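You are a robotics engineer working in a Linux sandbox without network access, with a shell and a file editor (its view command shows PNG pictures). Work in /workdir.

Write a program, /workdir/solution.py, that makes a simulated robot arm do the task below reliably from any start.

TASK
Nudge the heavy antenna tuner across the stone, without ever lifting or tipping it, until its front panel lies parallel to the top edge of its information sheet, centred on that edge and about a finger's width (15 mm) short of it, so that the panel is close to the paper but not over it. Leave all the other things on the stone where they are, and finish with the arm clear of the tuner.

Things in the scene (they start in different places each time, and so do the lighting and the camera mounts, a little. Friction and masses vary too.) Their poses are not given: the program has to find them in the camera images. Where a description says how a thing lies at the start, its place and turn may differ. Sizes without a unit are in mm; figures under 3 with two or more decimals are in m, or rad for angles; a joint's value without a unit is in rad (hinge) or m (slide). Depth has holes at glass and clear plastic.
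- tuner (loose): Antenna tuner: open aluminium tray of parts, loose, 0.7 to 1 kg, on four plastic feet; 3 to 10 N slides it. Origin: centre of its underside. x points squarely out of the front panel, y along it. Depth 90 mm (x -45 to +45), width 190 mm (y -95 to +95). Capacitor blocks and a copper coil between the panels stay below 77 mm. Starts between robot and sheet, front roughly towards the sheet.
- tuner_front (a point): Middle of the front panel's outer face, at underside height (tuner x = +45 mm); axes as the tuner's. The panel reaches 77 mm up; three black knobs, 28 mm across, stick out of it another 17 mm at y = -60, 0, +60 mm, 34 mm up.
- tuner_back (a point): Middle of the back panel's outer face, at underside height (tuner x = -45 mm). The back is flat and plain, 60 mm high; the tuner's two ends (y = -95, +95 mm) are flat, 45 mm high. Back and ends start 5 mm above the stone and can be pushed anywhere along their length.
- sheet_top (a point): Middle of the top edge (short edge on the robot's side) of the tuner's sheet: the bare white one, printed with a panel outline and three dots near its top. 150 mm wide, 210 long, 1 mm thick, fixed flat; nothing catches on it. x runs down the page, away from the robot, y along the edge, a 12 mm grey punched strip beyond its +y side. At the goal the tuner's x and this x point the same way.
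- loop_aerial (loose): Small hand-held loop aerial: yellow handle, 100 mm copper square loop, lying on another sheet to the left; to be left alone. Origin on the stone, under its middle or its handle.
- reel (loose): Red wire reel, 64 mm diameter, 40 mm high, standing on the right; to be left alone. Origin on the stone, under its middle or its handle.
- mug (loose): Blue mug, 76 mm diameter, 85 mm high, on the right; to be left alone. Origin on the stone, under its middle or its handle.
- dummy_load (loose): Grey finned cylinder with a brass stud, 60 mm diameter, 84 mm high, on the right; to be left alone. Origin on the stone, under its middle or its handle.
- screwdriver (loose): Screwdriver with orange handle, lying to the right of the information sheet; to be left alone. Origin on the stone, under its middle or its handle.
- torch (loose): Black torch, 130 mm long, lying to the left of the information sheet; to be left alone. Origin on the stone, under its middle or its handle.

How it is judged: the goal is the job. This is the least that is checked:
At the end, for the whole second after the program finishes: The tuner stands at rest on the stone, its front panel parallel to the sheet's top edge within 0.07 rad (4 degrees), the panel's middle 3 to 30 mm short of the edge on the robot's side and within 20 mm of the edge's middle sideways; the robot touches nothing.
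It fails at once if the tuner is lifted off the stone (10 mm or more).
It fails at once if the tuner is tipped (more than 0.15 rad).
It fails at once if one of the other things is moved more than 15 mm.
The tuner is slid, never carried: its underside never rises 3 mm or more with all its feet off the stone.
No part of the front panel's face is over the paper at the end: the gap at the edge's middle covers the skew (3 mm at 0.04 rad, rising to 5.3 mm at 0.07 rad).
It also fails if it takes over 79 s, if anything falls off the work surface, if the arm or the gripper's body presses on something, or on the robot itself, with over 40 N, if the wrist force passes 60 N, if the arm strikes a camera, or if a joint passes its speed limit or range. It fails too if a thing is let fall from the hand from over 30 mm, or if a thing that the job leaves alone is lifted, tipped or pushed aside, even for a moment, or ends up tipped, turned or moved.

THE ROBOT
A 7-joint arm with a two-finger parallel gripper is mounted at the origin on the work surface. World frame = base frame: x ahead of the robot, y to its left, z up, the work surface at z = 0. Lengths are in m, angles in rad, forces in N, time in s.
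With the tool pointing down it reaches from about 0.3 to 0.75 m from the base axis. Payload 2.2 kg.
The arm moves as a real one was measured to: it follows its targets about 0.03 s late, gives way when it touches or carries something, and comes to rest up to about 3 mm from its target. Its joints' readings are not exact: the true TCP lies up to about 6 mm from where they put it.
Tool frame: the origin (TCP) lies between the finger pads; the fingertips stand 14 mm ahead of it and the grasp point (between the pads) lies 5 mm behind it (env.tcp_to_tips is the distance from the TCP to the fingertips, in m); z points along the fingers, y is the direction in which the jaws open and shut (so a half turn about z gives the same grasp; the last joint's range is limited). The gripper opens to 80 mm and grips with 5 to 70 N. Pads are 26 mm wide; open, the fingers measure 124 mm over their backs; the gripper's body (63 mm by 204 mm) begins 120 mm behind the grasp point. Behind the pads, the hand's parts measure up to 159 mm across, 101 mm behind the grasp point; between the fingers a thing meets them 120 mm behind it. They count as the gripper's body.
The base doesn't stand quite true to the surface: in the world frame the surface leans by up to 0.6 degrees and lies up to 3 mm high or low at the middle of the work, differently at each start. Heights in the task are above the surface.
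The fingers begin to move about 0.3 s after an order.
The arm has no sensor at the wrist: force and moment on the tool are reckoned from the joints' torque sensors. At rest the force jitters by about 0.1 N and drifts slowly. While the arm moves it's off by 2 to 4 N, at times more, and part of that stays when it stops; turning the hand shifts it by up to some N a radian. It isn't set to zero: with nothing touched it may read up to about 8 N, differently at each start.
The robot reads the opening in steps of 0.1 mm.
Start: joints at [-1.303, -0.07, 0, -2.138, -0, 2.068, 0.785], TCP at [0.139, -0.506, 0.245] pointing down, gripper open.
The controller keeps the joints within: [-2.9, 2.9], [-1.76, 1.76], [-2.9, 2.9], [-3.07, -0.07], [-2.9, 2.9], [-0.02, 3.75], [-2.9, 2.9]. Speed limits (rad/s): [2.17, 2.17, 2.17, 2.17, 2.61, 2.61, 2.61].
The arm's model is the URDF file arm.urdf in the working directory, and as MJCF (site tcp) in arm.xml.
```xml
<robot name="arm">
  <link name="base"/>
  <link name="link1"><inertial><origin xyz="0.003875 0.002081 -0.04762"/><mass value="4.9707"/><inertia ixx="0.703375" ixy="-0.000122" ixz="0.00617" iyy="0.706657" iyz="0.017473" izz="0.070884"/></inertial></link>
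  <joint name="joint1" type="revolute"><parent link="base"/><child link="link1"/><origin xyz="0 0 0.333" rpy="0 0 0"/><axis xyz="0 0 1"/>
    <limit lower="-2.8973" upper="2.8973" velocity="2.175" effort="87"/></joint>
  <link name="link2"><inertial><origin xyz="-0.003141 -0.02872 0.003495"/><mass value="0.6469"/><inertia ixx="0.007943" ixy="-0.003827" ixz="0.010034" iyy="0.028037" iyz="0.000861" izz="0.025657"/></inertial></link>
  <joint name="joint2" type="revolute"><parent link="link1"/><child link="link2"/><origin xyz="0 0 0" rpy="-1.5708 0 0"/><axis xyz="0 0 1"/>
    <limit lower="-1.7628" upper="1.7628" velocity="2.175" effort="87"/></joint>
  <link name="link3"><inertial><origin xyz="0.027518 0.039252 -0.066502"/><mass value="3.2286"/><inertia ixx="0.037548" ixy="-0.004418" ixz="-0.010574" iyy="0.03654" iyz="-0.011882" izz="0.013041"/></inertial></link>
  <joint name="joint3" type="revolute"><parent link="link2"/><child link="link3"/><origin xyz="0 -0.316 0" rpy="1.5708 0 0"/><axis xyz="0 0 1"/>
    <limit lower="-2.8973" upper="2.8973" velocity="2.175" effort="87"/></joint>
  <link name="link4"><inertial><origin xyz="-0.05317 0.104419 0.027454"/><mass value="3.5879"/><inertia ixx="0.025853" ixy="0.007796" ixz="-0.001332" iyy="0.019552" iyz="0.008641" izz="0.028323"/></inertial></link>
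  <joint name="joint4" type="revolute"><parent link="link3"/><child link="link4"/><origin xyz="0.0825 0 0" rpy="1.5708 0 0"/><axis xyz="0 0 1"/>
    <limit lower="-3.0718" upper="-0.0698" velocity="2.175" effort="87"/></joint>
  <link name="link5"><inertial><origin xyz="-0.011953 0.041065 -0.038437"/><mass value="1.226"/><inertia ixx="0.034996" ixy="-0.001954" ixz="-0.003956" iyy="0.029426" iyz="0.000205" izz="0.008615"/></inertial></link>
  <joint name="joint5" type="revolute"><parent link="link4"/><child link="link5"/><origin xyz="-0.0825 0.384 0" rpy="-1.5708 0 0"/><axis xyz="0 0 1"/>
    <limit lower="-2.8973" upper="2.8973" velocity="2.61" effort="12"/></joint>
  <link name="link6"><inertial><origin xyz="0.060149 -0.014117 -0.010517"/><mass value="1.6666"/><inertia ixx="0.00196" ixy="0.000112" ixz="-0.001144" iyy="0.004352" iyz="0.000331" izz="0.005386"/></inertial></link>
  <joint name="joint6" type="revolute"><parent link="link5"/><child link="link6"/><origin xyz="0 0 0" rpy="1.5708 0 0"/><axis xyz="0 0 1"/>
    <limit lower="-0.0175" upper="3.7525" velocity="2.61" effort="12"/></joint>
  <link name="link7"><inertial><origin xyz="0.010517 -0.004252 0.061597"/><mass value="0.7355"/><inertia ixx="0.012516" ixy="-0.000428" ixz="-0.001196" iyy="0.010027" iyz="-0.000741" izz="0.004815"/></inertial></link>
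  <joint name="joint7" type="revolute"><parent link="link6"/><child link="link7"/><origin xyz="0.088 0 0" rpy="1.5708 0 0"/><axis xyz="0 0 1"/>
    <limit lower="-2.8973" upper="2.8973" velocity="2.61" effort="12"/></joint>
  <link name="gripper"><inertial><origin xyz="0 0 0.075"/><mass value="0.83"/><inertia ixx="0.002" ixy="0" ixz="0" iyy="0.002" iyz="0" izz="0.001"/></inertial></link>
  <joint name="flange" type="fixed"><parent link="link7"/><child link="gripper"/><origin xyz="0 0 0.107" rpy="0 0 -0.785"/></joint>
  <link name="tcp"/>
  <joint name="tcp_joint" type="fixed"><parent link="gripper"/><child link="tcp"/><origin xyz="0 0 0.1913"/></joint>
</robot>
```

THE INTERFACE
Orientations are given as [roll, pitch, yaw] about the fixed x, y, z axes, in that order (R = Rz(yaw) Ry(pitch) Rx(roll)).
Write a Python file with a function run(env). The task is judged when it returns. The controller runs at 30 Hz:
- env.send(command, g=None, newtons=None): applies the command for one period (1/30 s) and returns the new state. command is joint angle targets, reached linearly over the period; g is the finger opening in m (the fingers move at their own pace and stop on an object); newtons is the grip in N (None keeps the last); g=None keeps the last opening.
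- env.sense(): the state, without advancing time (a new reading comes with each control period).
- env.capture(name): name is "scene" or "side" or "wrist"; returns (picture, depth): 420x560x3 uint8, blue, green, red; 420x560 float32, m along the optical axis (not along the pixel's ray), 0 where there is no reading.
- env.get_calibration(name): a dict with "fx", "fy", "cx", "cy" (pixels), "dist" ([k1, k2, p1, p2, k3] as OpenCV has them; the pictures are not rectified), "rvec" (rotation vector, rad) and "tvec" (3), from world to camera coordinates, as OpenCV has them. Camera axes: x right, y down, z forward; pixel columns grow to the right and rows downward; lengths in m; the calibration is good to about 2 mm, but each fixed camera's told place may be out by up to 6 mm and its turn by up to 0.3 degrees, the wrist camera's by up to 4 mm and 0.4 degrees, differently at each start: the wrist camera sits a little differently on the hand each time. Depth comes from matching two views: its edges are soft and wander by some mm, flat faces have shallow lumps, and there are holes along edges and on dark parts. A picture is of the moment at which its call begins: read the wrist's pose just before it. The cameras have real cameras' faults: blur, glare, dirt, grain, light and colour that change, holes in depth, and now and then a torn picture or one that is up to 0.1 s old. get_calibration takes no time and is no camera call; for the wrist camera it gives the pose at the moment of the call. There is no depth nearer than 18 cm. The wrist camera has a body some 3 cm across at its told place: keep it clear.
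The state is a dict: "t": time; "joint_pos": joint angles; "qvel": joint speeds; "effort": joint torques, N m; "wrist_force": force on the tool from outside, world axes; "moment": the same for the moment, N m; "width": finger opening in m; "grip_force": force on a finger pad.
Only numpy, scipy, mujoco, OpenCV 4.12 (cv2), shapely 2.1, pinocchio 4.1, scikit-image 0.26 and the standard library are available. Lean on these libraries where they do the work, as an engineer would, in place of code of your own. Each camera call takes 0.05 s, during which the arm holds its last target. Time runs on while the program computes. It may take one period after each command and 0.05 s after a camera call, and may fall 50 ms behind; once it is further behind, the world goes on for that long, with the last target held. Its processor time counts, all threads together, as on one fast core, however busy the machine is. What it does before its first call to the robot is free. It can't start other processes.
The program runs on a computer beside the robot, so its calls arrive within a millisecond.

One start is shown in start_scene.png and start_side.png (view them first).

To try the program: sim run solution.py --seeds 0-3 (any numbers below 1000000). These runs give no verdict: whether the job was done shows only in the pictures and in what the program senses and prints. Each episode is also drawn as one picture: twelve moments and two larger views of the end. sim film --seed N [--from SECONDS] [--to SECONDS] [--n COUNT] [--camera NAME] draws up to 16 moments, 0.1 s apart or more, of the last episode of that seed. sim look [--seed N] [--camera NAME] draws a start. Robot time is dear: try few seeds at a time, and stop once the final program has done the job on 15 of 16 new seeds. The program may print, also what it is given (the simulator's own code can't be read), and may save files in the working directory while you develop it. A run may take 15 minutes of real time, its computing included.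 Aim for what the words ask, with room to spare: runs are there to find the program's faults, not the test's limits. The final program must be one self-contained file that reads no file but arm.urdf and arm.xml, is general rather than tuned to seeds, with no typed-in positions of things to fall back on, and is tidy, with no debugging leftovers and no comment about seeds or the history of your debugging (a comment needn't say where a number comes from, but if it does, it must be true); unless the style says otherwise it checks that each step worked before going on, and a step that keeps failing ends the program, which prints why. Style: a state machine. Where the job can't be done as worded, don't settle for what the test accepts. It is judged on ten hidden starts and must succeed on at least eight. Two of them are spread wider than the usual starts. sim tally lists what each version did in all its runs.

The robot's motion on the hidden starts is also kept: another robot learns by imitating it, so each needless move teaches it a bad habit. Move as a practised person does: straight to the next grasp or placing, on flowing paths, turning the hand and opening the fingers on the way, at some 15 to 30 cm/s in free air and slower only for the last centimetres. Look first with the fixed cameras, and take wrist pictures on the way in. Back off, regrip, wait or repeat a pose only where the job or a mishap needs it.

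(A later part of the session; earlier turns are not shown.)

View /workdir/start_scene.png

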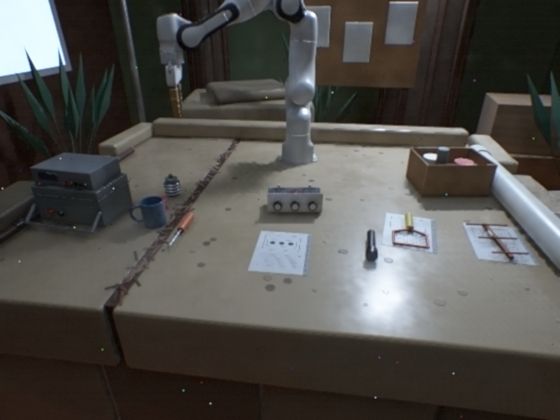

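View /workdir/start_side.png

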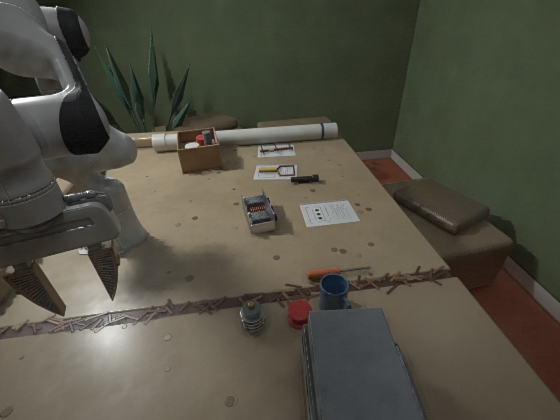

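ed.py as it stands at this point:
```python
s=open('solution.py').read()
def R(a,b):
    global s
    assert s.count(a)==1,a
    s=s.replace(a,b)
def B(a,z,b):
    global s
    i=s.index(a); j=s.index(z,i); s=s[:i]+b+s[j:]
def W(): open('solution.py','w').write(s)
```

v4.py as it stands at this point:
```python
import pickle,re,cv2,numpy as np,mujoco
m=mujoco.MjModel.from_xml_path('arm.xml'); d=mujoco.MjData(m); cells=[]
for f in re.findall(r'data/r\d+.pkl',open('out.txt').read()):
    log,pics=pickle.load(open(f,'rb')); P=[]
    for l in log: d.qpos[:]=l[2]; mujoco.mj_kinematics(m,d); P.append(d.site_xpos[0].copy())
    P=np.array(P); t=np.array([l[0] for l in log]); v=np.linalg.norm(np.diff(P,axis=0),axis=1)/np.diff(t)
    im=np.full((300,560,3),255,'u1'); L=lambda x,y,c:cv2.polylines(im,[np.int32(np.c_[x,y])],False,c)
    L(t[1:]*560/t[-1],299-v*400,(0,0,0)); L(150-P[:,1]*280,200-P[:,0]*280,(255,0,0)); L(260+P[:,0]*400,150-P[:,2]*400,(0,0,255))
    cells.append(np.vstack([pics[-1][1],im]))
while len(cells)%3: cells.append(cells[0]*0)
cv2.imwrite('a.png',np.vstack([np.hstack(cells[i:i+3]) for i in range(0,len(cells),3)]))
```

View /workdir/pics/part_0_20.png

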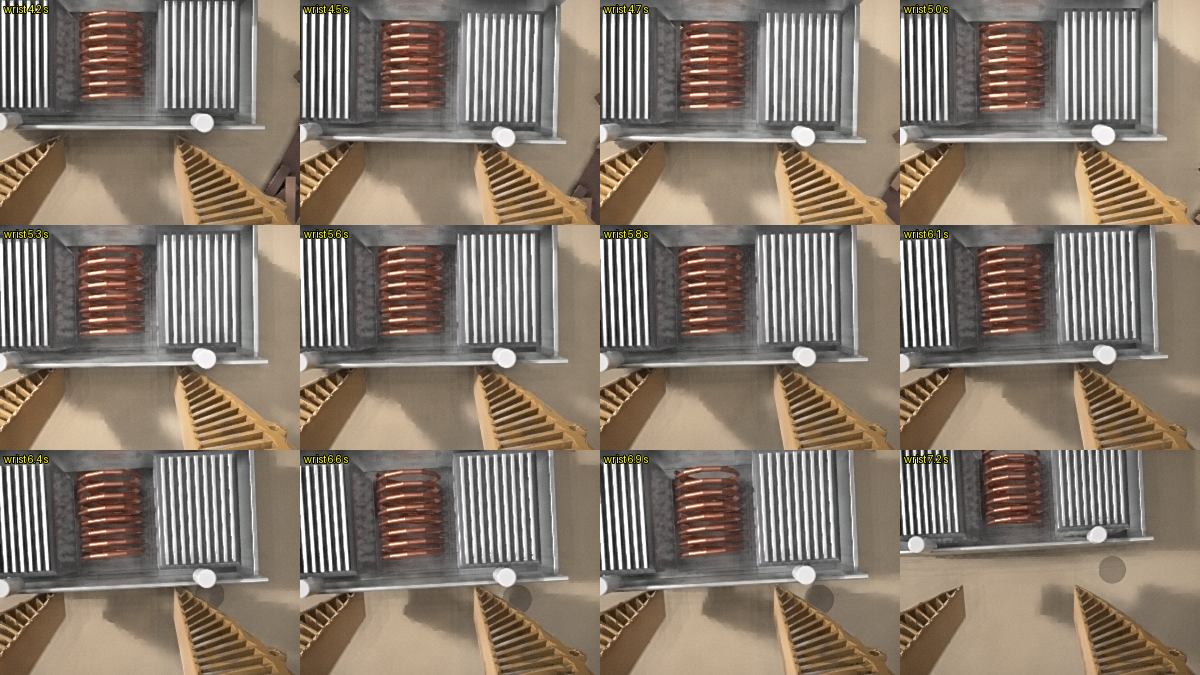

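```bash
cd /workdir; python3 - <<'E'
from ed import *
R("FEET = CORNERS * [0.036, 0.084]               # assumed to be near the corners","FRICTION_RADIUS = 0.08                        # moment that spins it / force that slides it")
R("CORNERS = np.array([[1, 1], [-1, 1], [-1, -1], [1, -1]])\n","")
R("RIM = CORNERS *","RIM = np.array([[1, 1], [-1, 1], [-1, -1], [1, -1]]) *")
R("TIP_FRICTION = 0.3 ","TIP_FRICTION = 0.28"); R("TIP_MARGIN = 0.009","TIP_MARGIN = 0.007")
B('''        """Best hand offset for each path''',"    def crowding",'''        """Best hand offset for each path, and the share of the contact's limits that it takes.

        The stone's friction is taken to have an ellipsoidal limit surface: the force is
        proportional to the sliding speed and the moment to the turning speed.
        """
        steps = np.diff(paths, axis=1)
        turn = steps[..., 2]
        slide = rotate(steps[..., :2], -(paths[:, :-1, 2] + turn / 2 + face.heading))
        ahead, aside = np.maximum(slide[..., 0], 1e-9), slide[..., 1]
        line = -(face.distance * aside + FRICTION_RADIUS ** 2 * turn) / ahead
        offset = np.clip((line.min(1) + line.max(1)) / 2, -face.max_offset, face.max_offset)
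        slipping = abs(aside) / ahead / TIP_FRICTION
        rocking = abs(line - offset[:, None]) / (face.opening / 2 - TIP_MARGIN)
        return offset, np.where(slide[..., 0] > 0, np.maximum(slipping, rocking), np.inf).max(1)

''')
B("    TUNER_EDGE =","    FINGERS =",'''    TUNER_EDGE = np.vstack([
        *grid([-HALF_DEPTH, 0, HALF_DEPTH], [-HALF_WIDTH, HALF_WIDTH]),
        *grid([-HALF_DEPTH, HALF_DEPTH + KNOB_LENGTH], [-0.07, -0.025, 0.025, 0.07])])
''')
B("        room = np.min(","        beside = compose",'''        parts = ((self.obstacles.low, to_world(tuners, self.TUNER_EDGE)),
                 (self.obstacles.low, to_world(hands, self.FINGERS)),
                 (self.obstacles.tall, to_world(hands, self.HAND_BODY)))
        room = np.min([distances[map_index(points)].min((1, 2)) for distances, points in parts], 0)
''')
R("        return np.where(possible.all((1, 2)) & (room > 0.008), 40 * np.maximum(0.03 - room, 0), np.inf)","        possible = in_reach.all((1, 2)) & (room > 0.008)\n        return np.where(possible, 40 * np.maximum(0.03 - room, 0), np.inf)")
R("possible = np.all([","in_reach = np.all([")
R("0.3 * strain[ok] ** 4 + self.crowding","0.3 * strain[ok] ** 4\n            cost[ok] += self.crowding")
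R('''        above = at_height(beside, min(CLEAR_HEIGHT, self.arm.lead_in()[-1][2]))
        descent = rounded(self.arm.lead_in() + [''','''        corners = self.arm.lead_in()
        above = at_height(beside, min(CLEAR_HEIGHT, corners[-1][2]))
        descent = rounded(corners + [''')
B("    def reaches(","    def forward",'''    def elbow_opening(tips, yaw, tilt):
        """Roughly the angle between upper arm and forearm."""
        flange = tips[..., :2] - Arm.HAND_LENGTH * np.sin(tilt)[..., None] * rotate([1, 0], yaw)
        shoulder_to_wrist = np.hypot(np.linalg.norm(flange, axis=-1) - 0.088, tips[..., 2] - 0.03)
        return 2 * np.arcsin(np.minimum(shoulder_to_wrist / 0.72, 1))

    @staticmethod
    def reaches(tips, yaw, tilt):
        opening = Arm.elbow_opening(tips, yaw, tilt)
        return (opening > 0.59) & (opening < 2.8)

''')
R("    limits = np.broadcast_to(speed_limits, len(path))[1:-1]\n",'''    elbow = abs(np.diff(Arm.elbow_opening(path[:, :3], path[:, 3], path[:, 4]))) + 1e-12
    limits = np.minimum(np.broadcast_to(speed_limits, len(path))[1:-1],
                        ELBOW_SPEED * (lengths / elbow)[1:])
''')
R("ACCELERATION = 0.7\n","ACCELERATION, ELBOW_SPEED = 0.7, 1.2\n")
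B("        corners[-1] = self.wrist.viewpoint","        self.measure(None",'''        view = self.wrist.viewpoint(corners[-1], corners[-1], self.env.sense()["width"],
                                    self.view_margin(), self.tuner)
        self.arm.travel(timed(rounded(corners + [view]), FREE_SPEED, 0))
''')
R("unit([run[1], -run[0]] * np.ones(2))","rotate(unit(run), -np.pi / 2)")
W()
E
OMP_NUM_THREADS=1 OPENBLAS_NUM_THREADS=1 python3 t5.py | cut -c1-130 | grep -v "^\[.*DONE"
cat solution.py tail.py > dev.py; (sim run dev.py --seeds 20-21; sim run dev.py --seeds 4-5; sim run dev.py --seeds 10-10; sim run dev.py --seeds 14-14) | tee out.txt | grep -v " z="; python3 v4.py
```

```text
0.85 0.55 p481 ['back'] room 0.227 [ 0.005 -0.001  0.005  0.008 -0.001  0.017]
0.82 0.54 p707 ['left end', 'back'] room 0.119 [-0.003 -0.004  0.038 -0.003  0.003  0.007]
0.83 0.63 p905 ['back'] room 0.212 
0.86 0.60 s003 ['back'] room 0.089 
0.84 0.62 s004 ['back'] room 0.189 
0.73 0.63 s005 ['back'] room 0.135 [-0.001  0.001  0.02   0.     0.007 -0.005]
0.84 0.67 s006 ['back'] room 0.142 
0.84 0.44 s007 ['left end', 'back'] room 0.186 
0.81 0.65 s008 ['back'] room 0.158 
0.73 0.65 s009 ['left end', 'back'] room 0.190 [-0.002  0.002 -0.01  -0.001  0.002  0.027]
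0.82 0.47 s010 ['back'] room 0.166 
0.64 0.66 s011 ['back'] room 0.108 
0.83 0.74 s012 ['right end', 'back'] room 0.206 
0.77 0.64 s013 ['back'] room 0.110 
0.66 0.57 s014 ['back'] room 0.119 
0.83 0.70 s015 ['right end', 'back'] room 0.186 
0.82 0.51 s016 ['right end', 'back'] room 0.184 
0.85 0.67 s017 ['back'] room 0.182 
0.65 0.63 s018 ['back'] room 0.215 
0.80 0.47 s019 ['back'] room 0.127 
0.86 0.54 s020 ['back'] room 0.067 
0.82 0.62 s021 ['back', 'back'] room 0.036 
0.86 0.58 s022 ['left end', 'back'] room 0.237 
[ 0.737  0.168 -0.32 ] [-0.059  0.115  0.594] ['SURVEY failed: no pushes lead to the goal clear of the other things', 'SURVEY fail
68 ('left end', 'back', 'DONE')
108 ('back', 'DONE')
63 ('right end', 'back', 'DONE')
1 ('SURVEY failed: no pushes lead to the goal clear of the other things', 'SURVEY failed: no pushes lead to the goal clear of the 
4 ('left end', 'DONE')
3 ('front', 'back', 'DONE')
3 ('right end', 'DONE')
seed 20: ran (9.95 s, 0.08 s of it while the program computed)
  peaks (forces smoothed over 0.04 s; joint_speed as a share of its limit): {'wrist_N': 3.72, 'joint_speed': 0.38}
  printed:
      plan t=0.23 [('back', 0.89, array([ 0.1251,  0.0186, -0.45  ]))]
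      plan t=2.53 [('back', 0.91, array([ 0.1227,  0.0181, -0.4435]))]
    pushing on the back
    gap 16.7 mm, sideways 0.4 mm, skew 0.009 rad
    DONE
    CHECK T=7.5 [-0.0159  0.0026  0.0043] [0.     0.0004 0.    ]
    data/r521364.pkl
seed 21: ran (16.97 s, 0.11 s of it while the program computed)
  peaks (forces smoothed over 0.04 s; joint_speed as a share of its limit): {'wrist_N': 3.02, 'joint_speed': 0.43}
  printed:
      plan t=0.26 [('front', 0.7, array([-0.0869, -0.0043, -0.261 ])), ('back', 0.83, array([0.2048, 0.016 , 0.611 ]))]
      plan t=3.79 [('front', 0.71, array([-0.0789, -0.0049, -0.237 ])), ('back', 0.77, array([0.1913, 0.0165, 0.5976]))]
    pushing on the front
      plan t=8.56 [('back', 0.47, array([0.1946, 0.0108, 0.5924]))]
    pushing on the back
    gap 15.4 mm, sideways 0.4 mm, skew -0.002 rad
    DONE
    CHECK T=14.5 [-0.0159 -0.0003 -0.006 ] [-0.0004  0.0019  0.    ]
    data/r397007.pkl
seed 20 drawn, picture: /workdir/pics/film_43_20.png
seed 21 drawn, picture: /workdir/pics/film_43_21.png
2 run
seed 4: ran (9.76 s, 0.06 s of it while the program computed)
  peaks (forces smoothed over 0.04 s; joint_speed as a share of its limit): {'wrist_N': 3.37, 'joint_speed': 0.39}
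  printed:
      plan t=0.21 [('back', 0.93, array([0.0893, 0.0482, 0.3   ]))]
      plan t=3.08 [('back', 0.99, array([0.0827, 0.046 , 0.2918]))]
    pushing on the back
    gap 14.8 mm, sideways 1.1 mm, skew 0.010 rad
    DONE
    CHECK T=7.3 [-0.0149  0.0019  0.0105] [-0.0008  0.0023  0.    ]
    data/r513326.pkl
seed 5: ran (10.77 s, 0.07 s of it while the program computed)
  peaks (forces smoothed over 0.04 s; joint_speed as a share of its limit): {'wrist_N': 2.82, 'joint_speed': 0.38}
  printed:
      plan t=0.22 [('back', 0.78, array([0.1069, 0.0639, 0.42  ]))]
      plan t=3.35 [('back', 0.91, array([0.1037, 0.0659, 0.4084]))]
    pushing on the back
    gap 14.2 mm, sideways -1.2 mm, skew -0.001 rad
    DONE
    CHECK T=8.3 [-0.0142 -0.0003 -0.0034] [-0.0015  0.0045  0.    ]
    data/r879692.pkl
seed 4 drawn, picture: /workdir/pics/film_45_4.png
seed 5 drawn, picture: /workdir/pics/film_45_5.png
2 run
seed 10: ran (9.97 s, 0.07 s of it while the program computed)
  peaks (forces smoothed over 0.04 s; joint_speed as a share of its limit): {'wrist_N': 4.76, 'joint_speed': 0.42}
  printed:
      plan t=0.23 [('back', 0.84, array([ 0.1103,  0.0199, -0.31  ]))]
      plan t=2.92 [('back', 1.0, array([ 0.1103,  0.0271, -0.3058]))]
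    pushing on the back
    gap 15.3 mm, sideways -1.6 mm, skew 0.010 rad
    DONE
    CHECK T=7.6 [-0.0156  0.0014  0.006 ] [ 0.0019 -0.0011  0.    ]
    data/r664386.pkl
seed 10 drawn, picture: /workdir/pics/film_46_10.png
1 run
seed 14: ran (9.12 s, 0.06 s of it while the program computed)
  peaks (forces smoothed over 0.04 s; joint_speed as a share of its limit): {'wrist_N': 2.63, 'joint_speed': 0.35}
  printed:
      plan t=0.21 [('back', 0.52, array([ 0.0912, -0.0247, -0.15  ]))]
      plan t=2.61 [('back', 0.44, array([ 0.0895, -0.0243, -0.1957]))]
    pushing on the back
    gap 13.9 mm, sideways -1.2 mm, skew -0.003 rad
    DONE
    CHECK T=6.7 [-0.0127  0.001   0.005 ] [-0.0011 -0.0008  0.    ]
    data/r740958.pkl
seed 14 drawn, picture: /workdir/pics/film_47_14.png
1 run
```

```bash
cd /workdir; python3 -m pyflakes solution.py 2>/dev/null; md5sum solution.py; (sim run solution.py --seeds 1000-1007; sim run solution.py --seeds 1008-1015) > final.txt; grep -v "printed:\|drawn" final.txt | sed 's/peaks.*: {/{/'
python3 - <<'E'
import re,cv2,numpy as np
c=[cv2.resize(cv2.imread(f)[675:],(960,360),interpolation=cv2.INTER_AREA) for f in re.findall(r'/workdir/pics/\S+png',open('final.txt').read())]
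for n,k in (('a',0),('b',8)): cv2.imwrite(n+'.png',np.vstack([np.hstack(c[i:i+2]) for i in range(k,k+8,2)]))
E
```

View /workdir/a.png

View /workdir/b.png

```text
914464e420d5de868329244fe8c2244b  solution.py
seed 1000: ran (8.86 s, 0.11 s of it while the program computed)
  {'wrist_N': 3.45, 'joint_speed': 0.42}
    pushing on the back
    gap 15.4 mm, sideways -2.1 mm, skew 0.005 rad
    DONE
seed 1001: ran (12.97 s, 0.16 s of it while the program computed)
  {'wrist_N': 3.71, 'joint_speed': 0.59}
    pushing on the right end
    pushing on the back
    gap 14.6 mm, sideways -0.6 mm, skew 0.002 rad
    DONE
seed 1002: ran (8.22 s, 0.1 s of it while the program computed)
  {'wrist_N': 2.8, 'joint_speed': 0.41}
    pushing on the back
    gap 15.5 mm, sideways -1.1 mm, skew -0.001 rad
    DONE
seed 1003: ran (8.25 s, 0.07 s of it while the program computed)
  {'wrist_N': 2.95, 'joint_speed': 0.5}
    pushing on the back
    gap 14.0 mm, sideways 2.4 mm, skew 0.003 rad
    DONE
seed 1004: ran (13.78 s, 0.07 s of it while the program computed)
  {'wrist_N': 3.74, 'joint_speed': 0.62}
    pushing on the left end
    pushing on the back
    gap 14.6 mm, sideways 0.8 mm, skew 0.002 rad
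    DONE
seed 1005: ran (13.92 s, 0.07 s of it while the program computed)
  {'wrist_N': 4.42, 'joint_speed': 0.68}
    pushing on the left end
    pushing on the back
    gap 13.5 mm, sideways -1.1 mm, skew -0.000 rad
    DONE
seed 1006: ran (8.15 s)
  {'wrist_N': 2.36, 'joint_speed': 0.58}
    pushing on the back
    gap 15.4 mm, sideways -3.9 mm, skew 0.001 rad
    DONE
seed 1007: ran (11.72 s, 0.1 s of it while the program computed)
  {'wrist_N': 3.29, 'joint_speed': 0.69}
    pushing on the back
    gap 16.3 mm, sideways 2.4 mm, skew -0.009 rad
    DONE
8 run
seed 1008: ran (9.22 s, 0.07 s of it while the program computed)
  {'wrist_N': 2.88, 'joint_speed': 0.45}
    pushing on the back
    gap 16.0 mm, sideways 2.7 mm, skew -0.000 rad
    DONE
seed 1009: ran (8.52 s, 0.13 s of it while the program computed)
  {'wrist_N': 4.83, 'joint_speed': 0.34}
    pushing on the back
    gap 15.4 mm, sideways -0.5 mm, skew -0.002 rad
    DONE
seed 1010: ran (13.39 s, 0.21 s of it while the program computed)
  {'wrist_N': 3.74, 'joint_speed': 0.69}
    pushing on the left end
    pushing on the back
    gap 14.1 mm, sideways 0.2 mm, skew -0.001 rad
    DONE
seed 1011: ran (9.12 s, 0.17 s of it while the program computed)
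  {'wrist_N': 3.24, 'joint_speed': 0.46}
    pushing on the back
    gap 15.5 mm, sideways -0.6 mm, skew 0.002 rad
    DONE
seed 1012: ran (8.82 s)
  {'wrist_N': 3.5, 'joint_speed': 0.41}
    pushing on the back
    gap 14.9 mm, sideways 0.1 mm, skew 0.008 rad
    DONE
seed 1013: ran (12.54 s, 0.09 s of it while the program computed)
  {'wrist_N': 4.77, 'joint_speed': 0.62}
    pushing on the right end
    pushing on the back
    gap 14.2 mm, sideways -0.3 mm, skew 0.001 rad
    DONE
seed 1014: ran (8.91 s, 0.06 s of it while the program computed)
  {'wrist_N': 4.18, 'joint_speed': 0.32}
    pushing on the back
    gap 15.4 mm, sideways -0.6 mm, skew 0.008 rad
    DONE
seed 1015: ran (8.89 s, 0.07 s of it while the program computed)
  {'wrist_N': 3.87, 'joint_speed': 0.35}
    pushing on the back
    gap 15.3 mm, sideways -2.2 mm, skew -0.003 rad
    DONE
8 run
```

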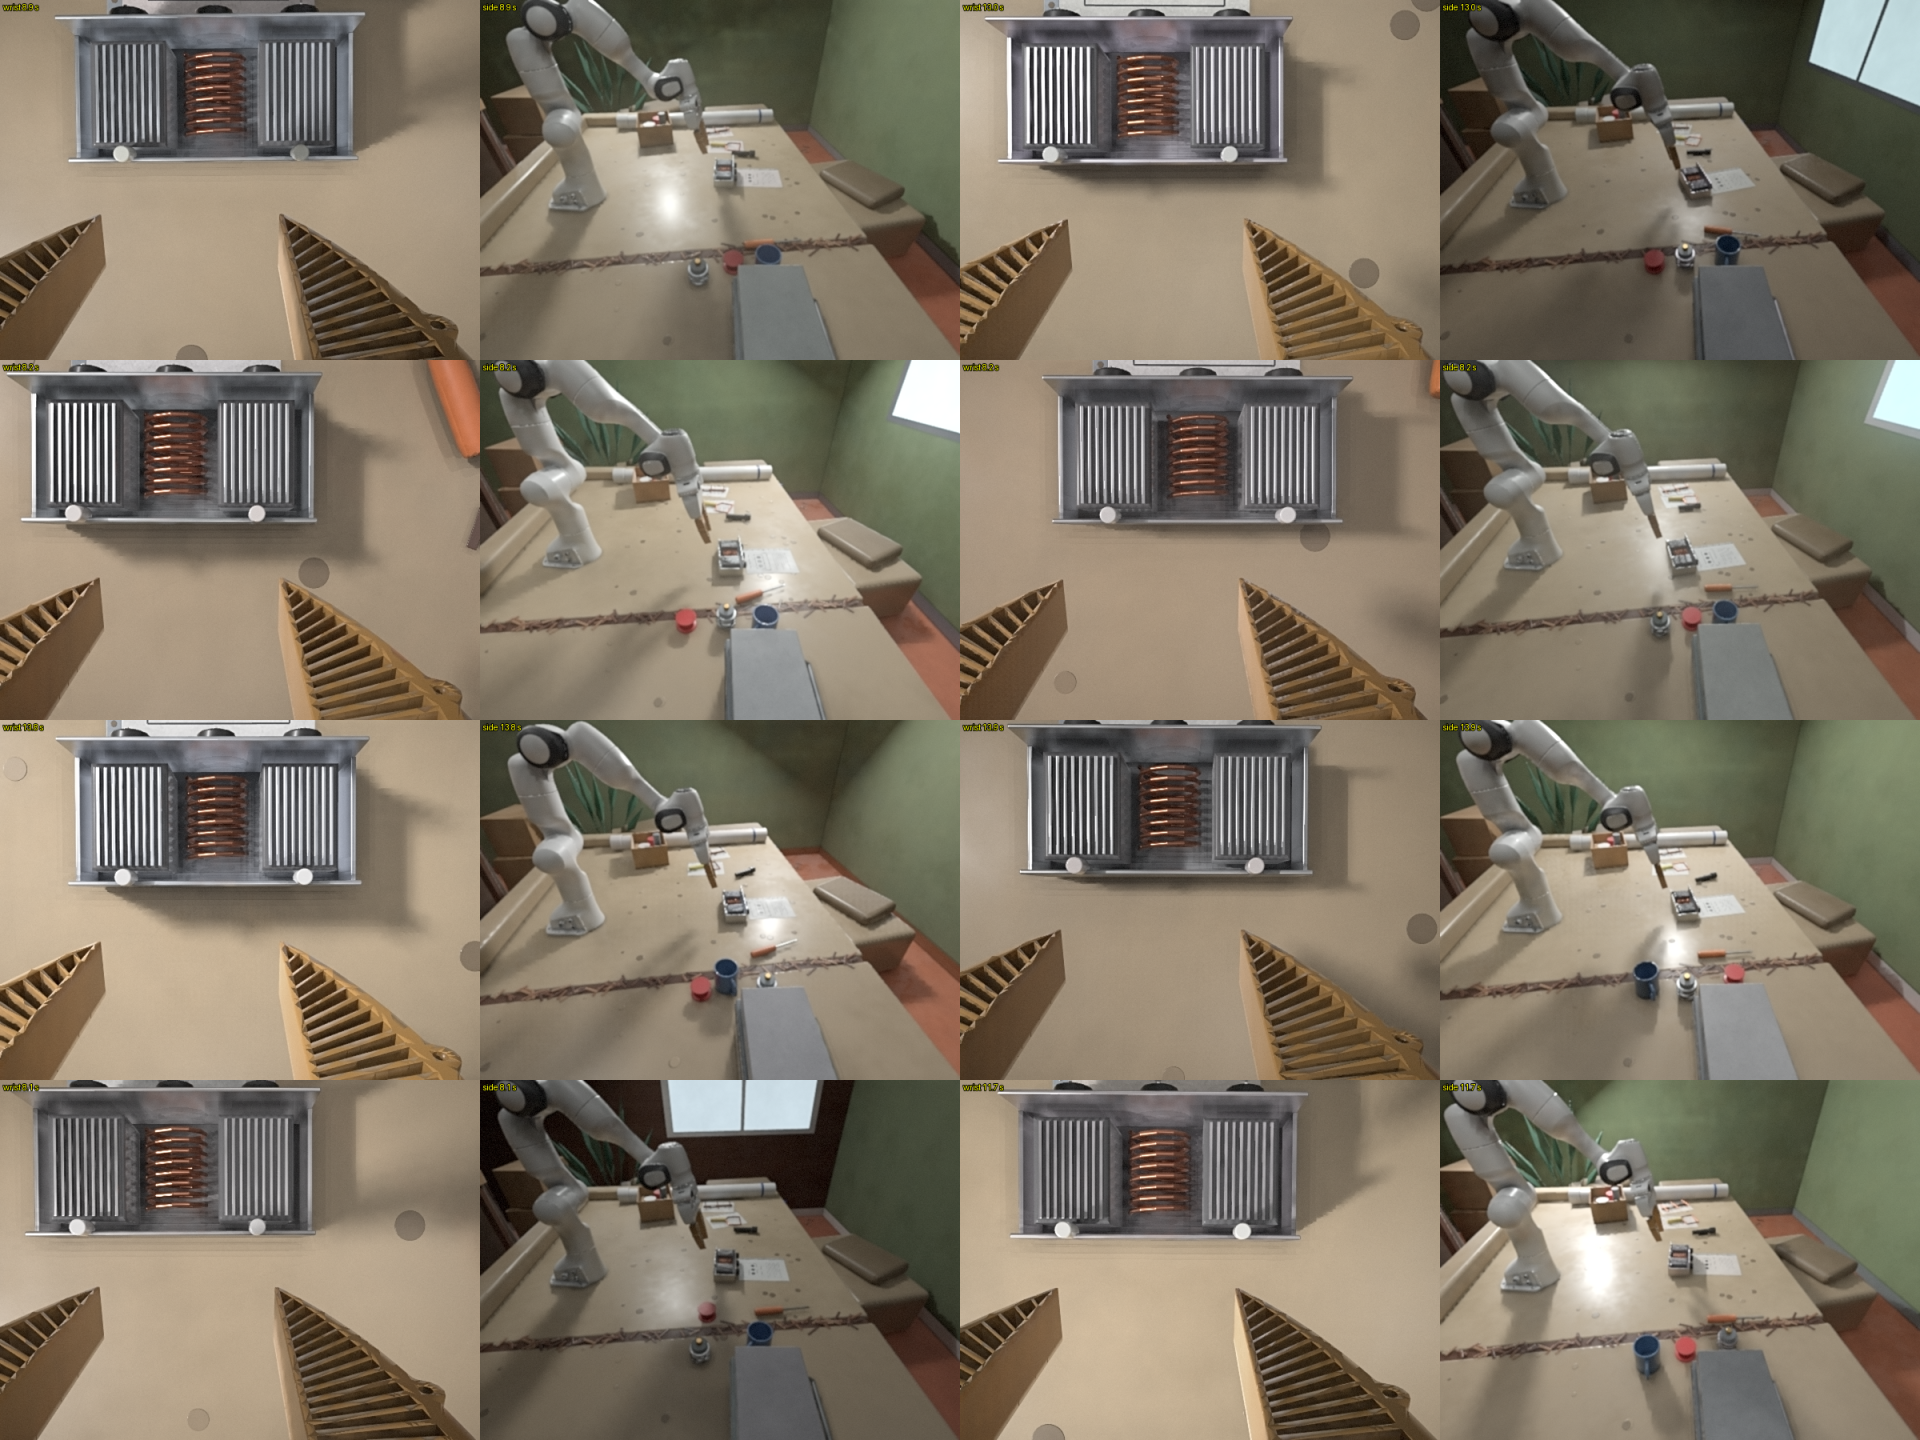

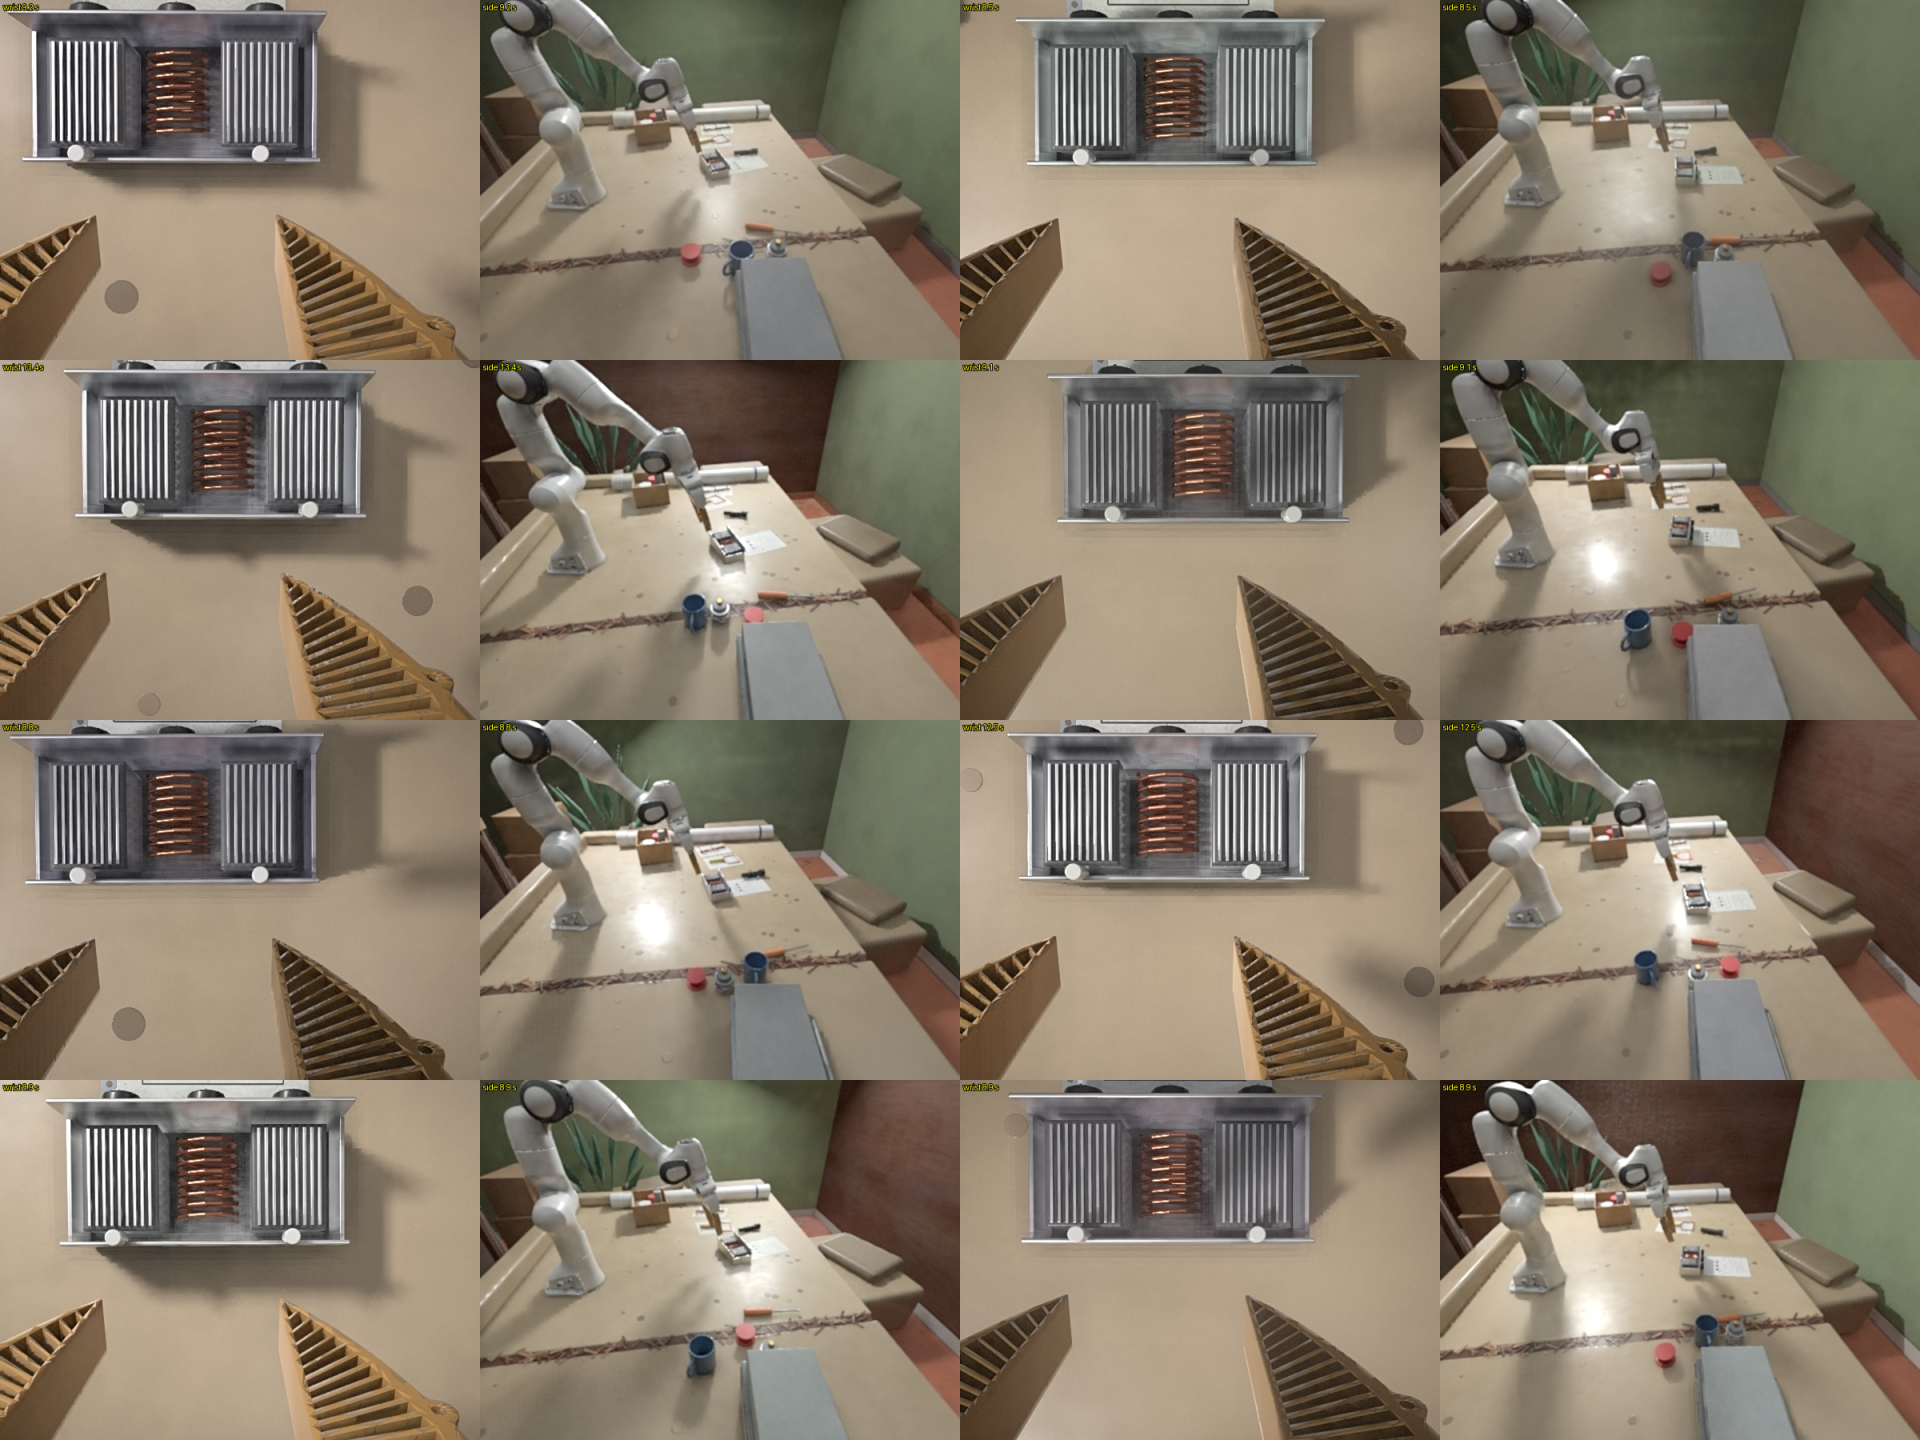

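```bash
cd /workdir; md5sum solution.py; sim tally | tail -25; python3 - <<'E'
import re,cv2,numpy as np,shutil
F=re.findall(r'/workdir/pics/\S+png',open('final.txt').read()); c=[]
for f in F:
    im=cv2.imread(f); a,b=im[:225,:300],im[450:675,900:]
    d=cv2.absdiff(cv2.blur(a,(2,2)),cv2.blur(b,(2,2))).max(2)>35; o=b.copy(); o[d]=(255,0,255)
    c.append(cv2.resize(o[60:170,30:290],None,fx=1.85,fy=1.85))
cv2.imwrite('a.png',np.vstack([np.hstack(c[i:i+4]) for i in range(0,16,4)])); shutil.copy(F[7],'b.png')
E
grep -n -i "seed\|debug\|pickle\|open(" solution.py
```

View /workdir/a.png

View /workdir/b.png

```text
914464e420d5de868329244fe8c2244b  solution.py
version 1, probe.py: 3 runs, on seeds 0-2; peak wrist force 1 N, highest fall 0 mm, largest shift of a thing to be left alone 0 mm
version 2, probe2.py: 20 runs, on seeds 3-22; peak wrist force 0 N, highest fall 0 mm, largest shift of a thing to be left alone 0 mm
version 3, exp.py: 3 runs, on seeds 1,5,9; peak wrist force 3 N, highest fall 0 mm, largest shift of a thing to be left alone 0 mm
version 4, dev.py: 6 runs, on seeds 0-5; peak wrist force 4 N, highest fall 0 mm, largest shift of a thing to be left alone 0 mm
version 5, dev.py: 2 runs, on seeds 12,21; peak wrist force 3 N, highest fall 0 mm, largest shift of a thing to be left alone 0 mm
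version 6, dev2.py: 1 runs, on seeds 6; peak wrist force 3 N, highest fall 0 mm, largest shift of a thing to be left alone 0 mm
version 7, dev2.py: 1 runs, on seeds 11; peak wrist force 3 N, highest fall 0 mm, largest shift of a thing to be left alone 0 mm
version 8, dev2.py: 1 runs, on seeds 9; peak wrist force 3 N, highest fall 0 mm, largest shift of a thing to be left alone 0 mm
version 9, dev2.py: 1 runs, on seeds 20; peak wrist force 3 N, highest fall 0 mm, largest shift of a thing to be left alone 0 mm
version 10, dev.py: 3 runs, on seeds 20-22; peak wrist force 4 N, highest fall 0 mm, largest shift of a thing to be left alone 0 mm
version 11, dev.py: 6 runs, on seeds 4-5,10,14,20-21; peak wrist force 5 N, highest fall 0 mm, largest shift of a thing to be left alone 0 mm
version 12, solution.py as it stands: 16 runs, on seeds 1000-1015; peak wrist force 5 N, highest fall 0 mm, largest shift of a thing to be left alone 0 mm
```

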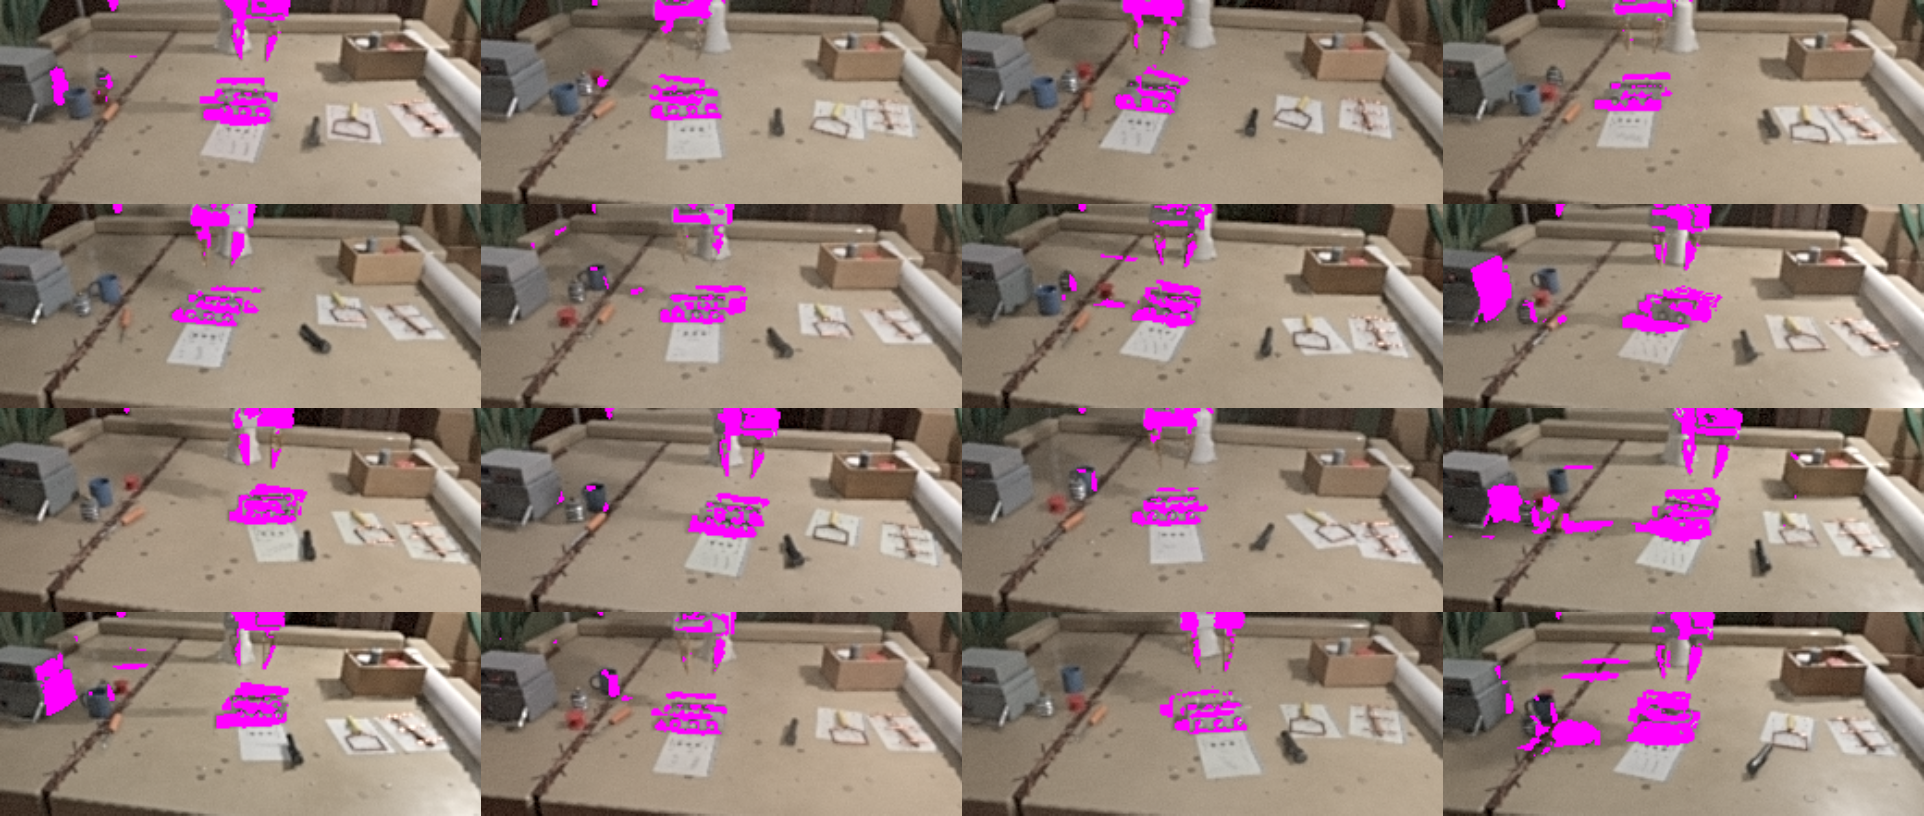

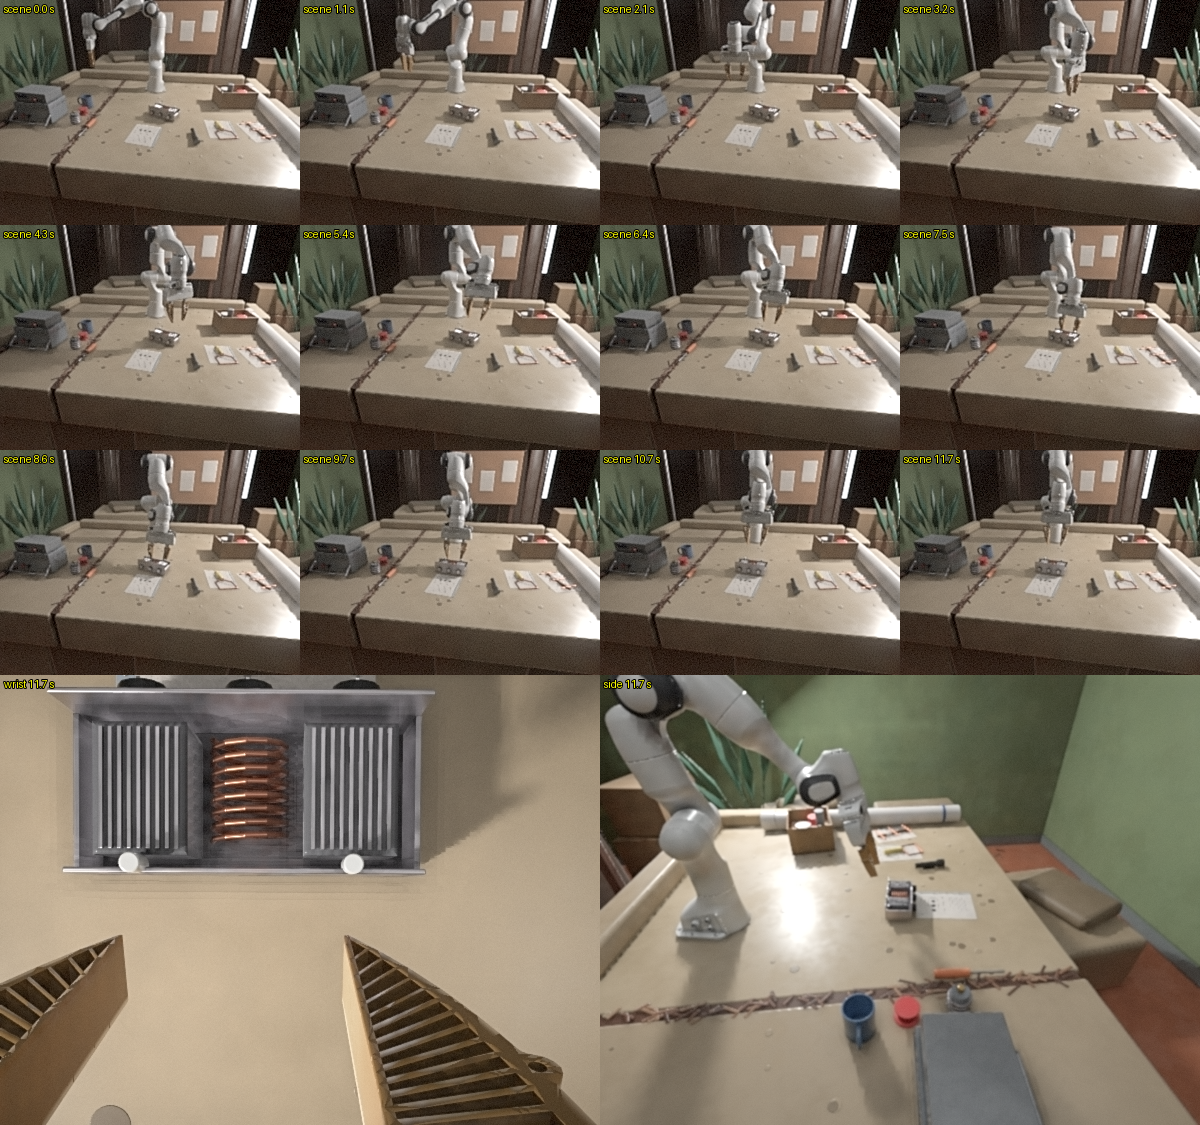

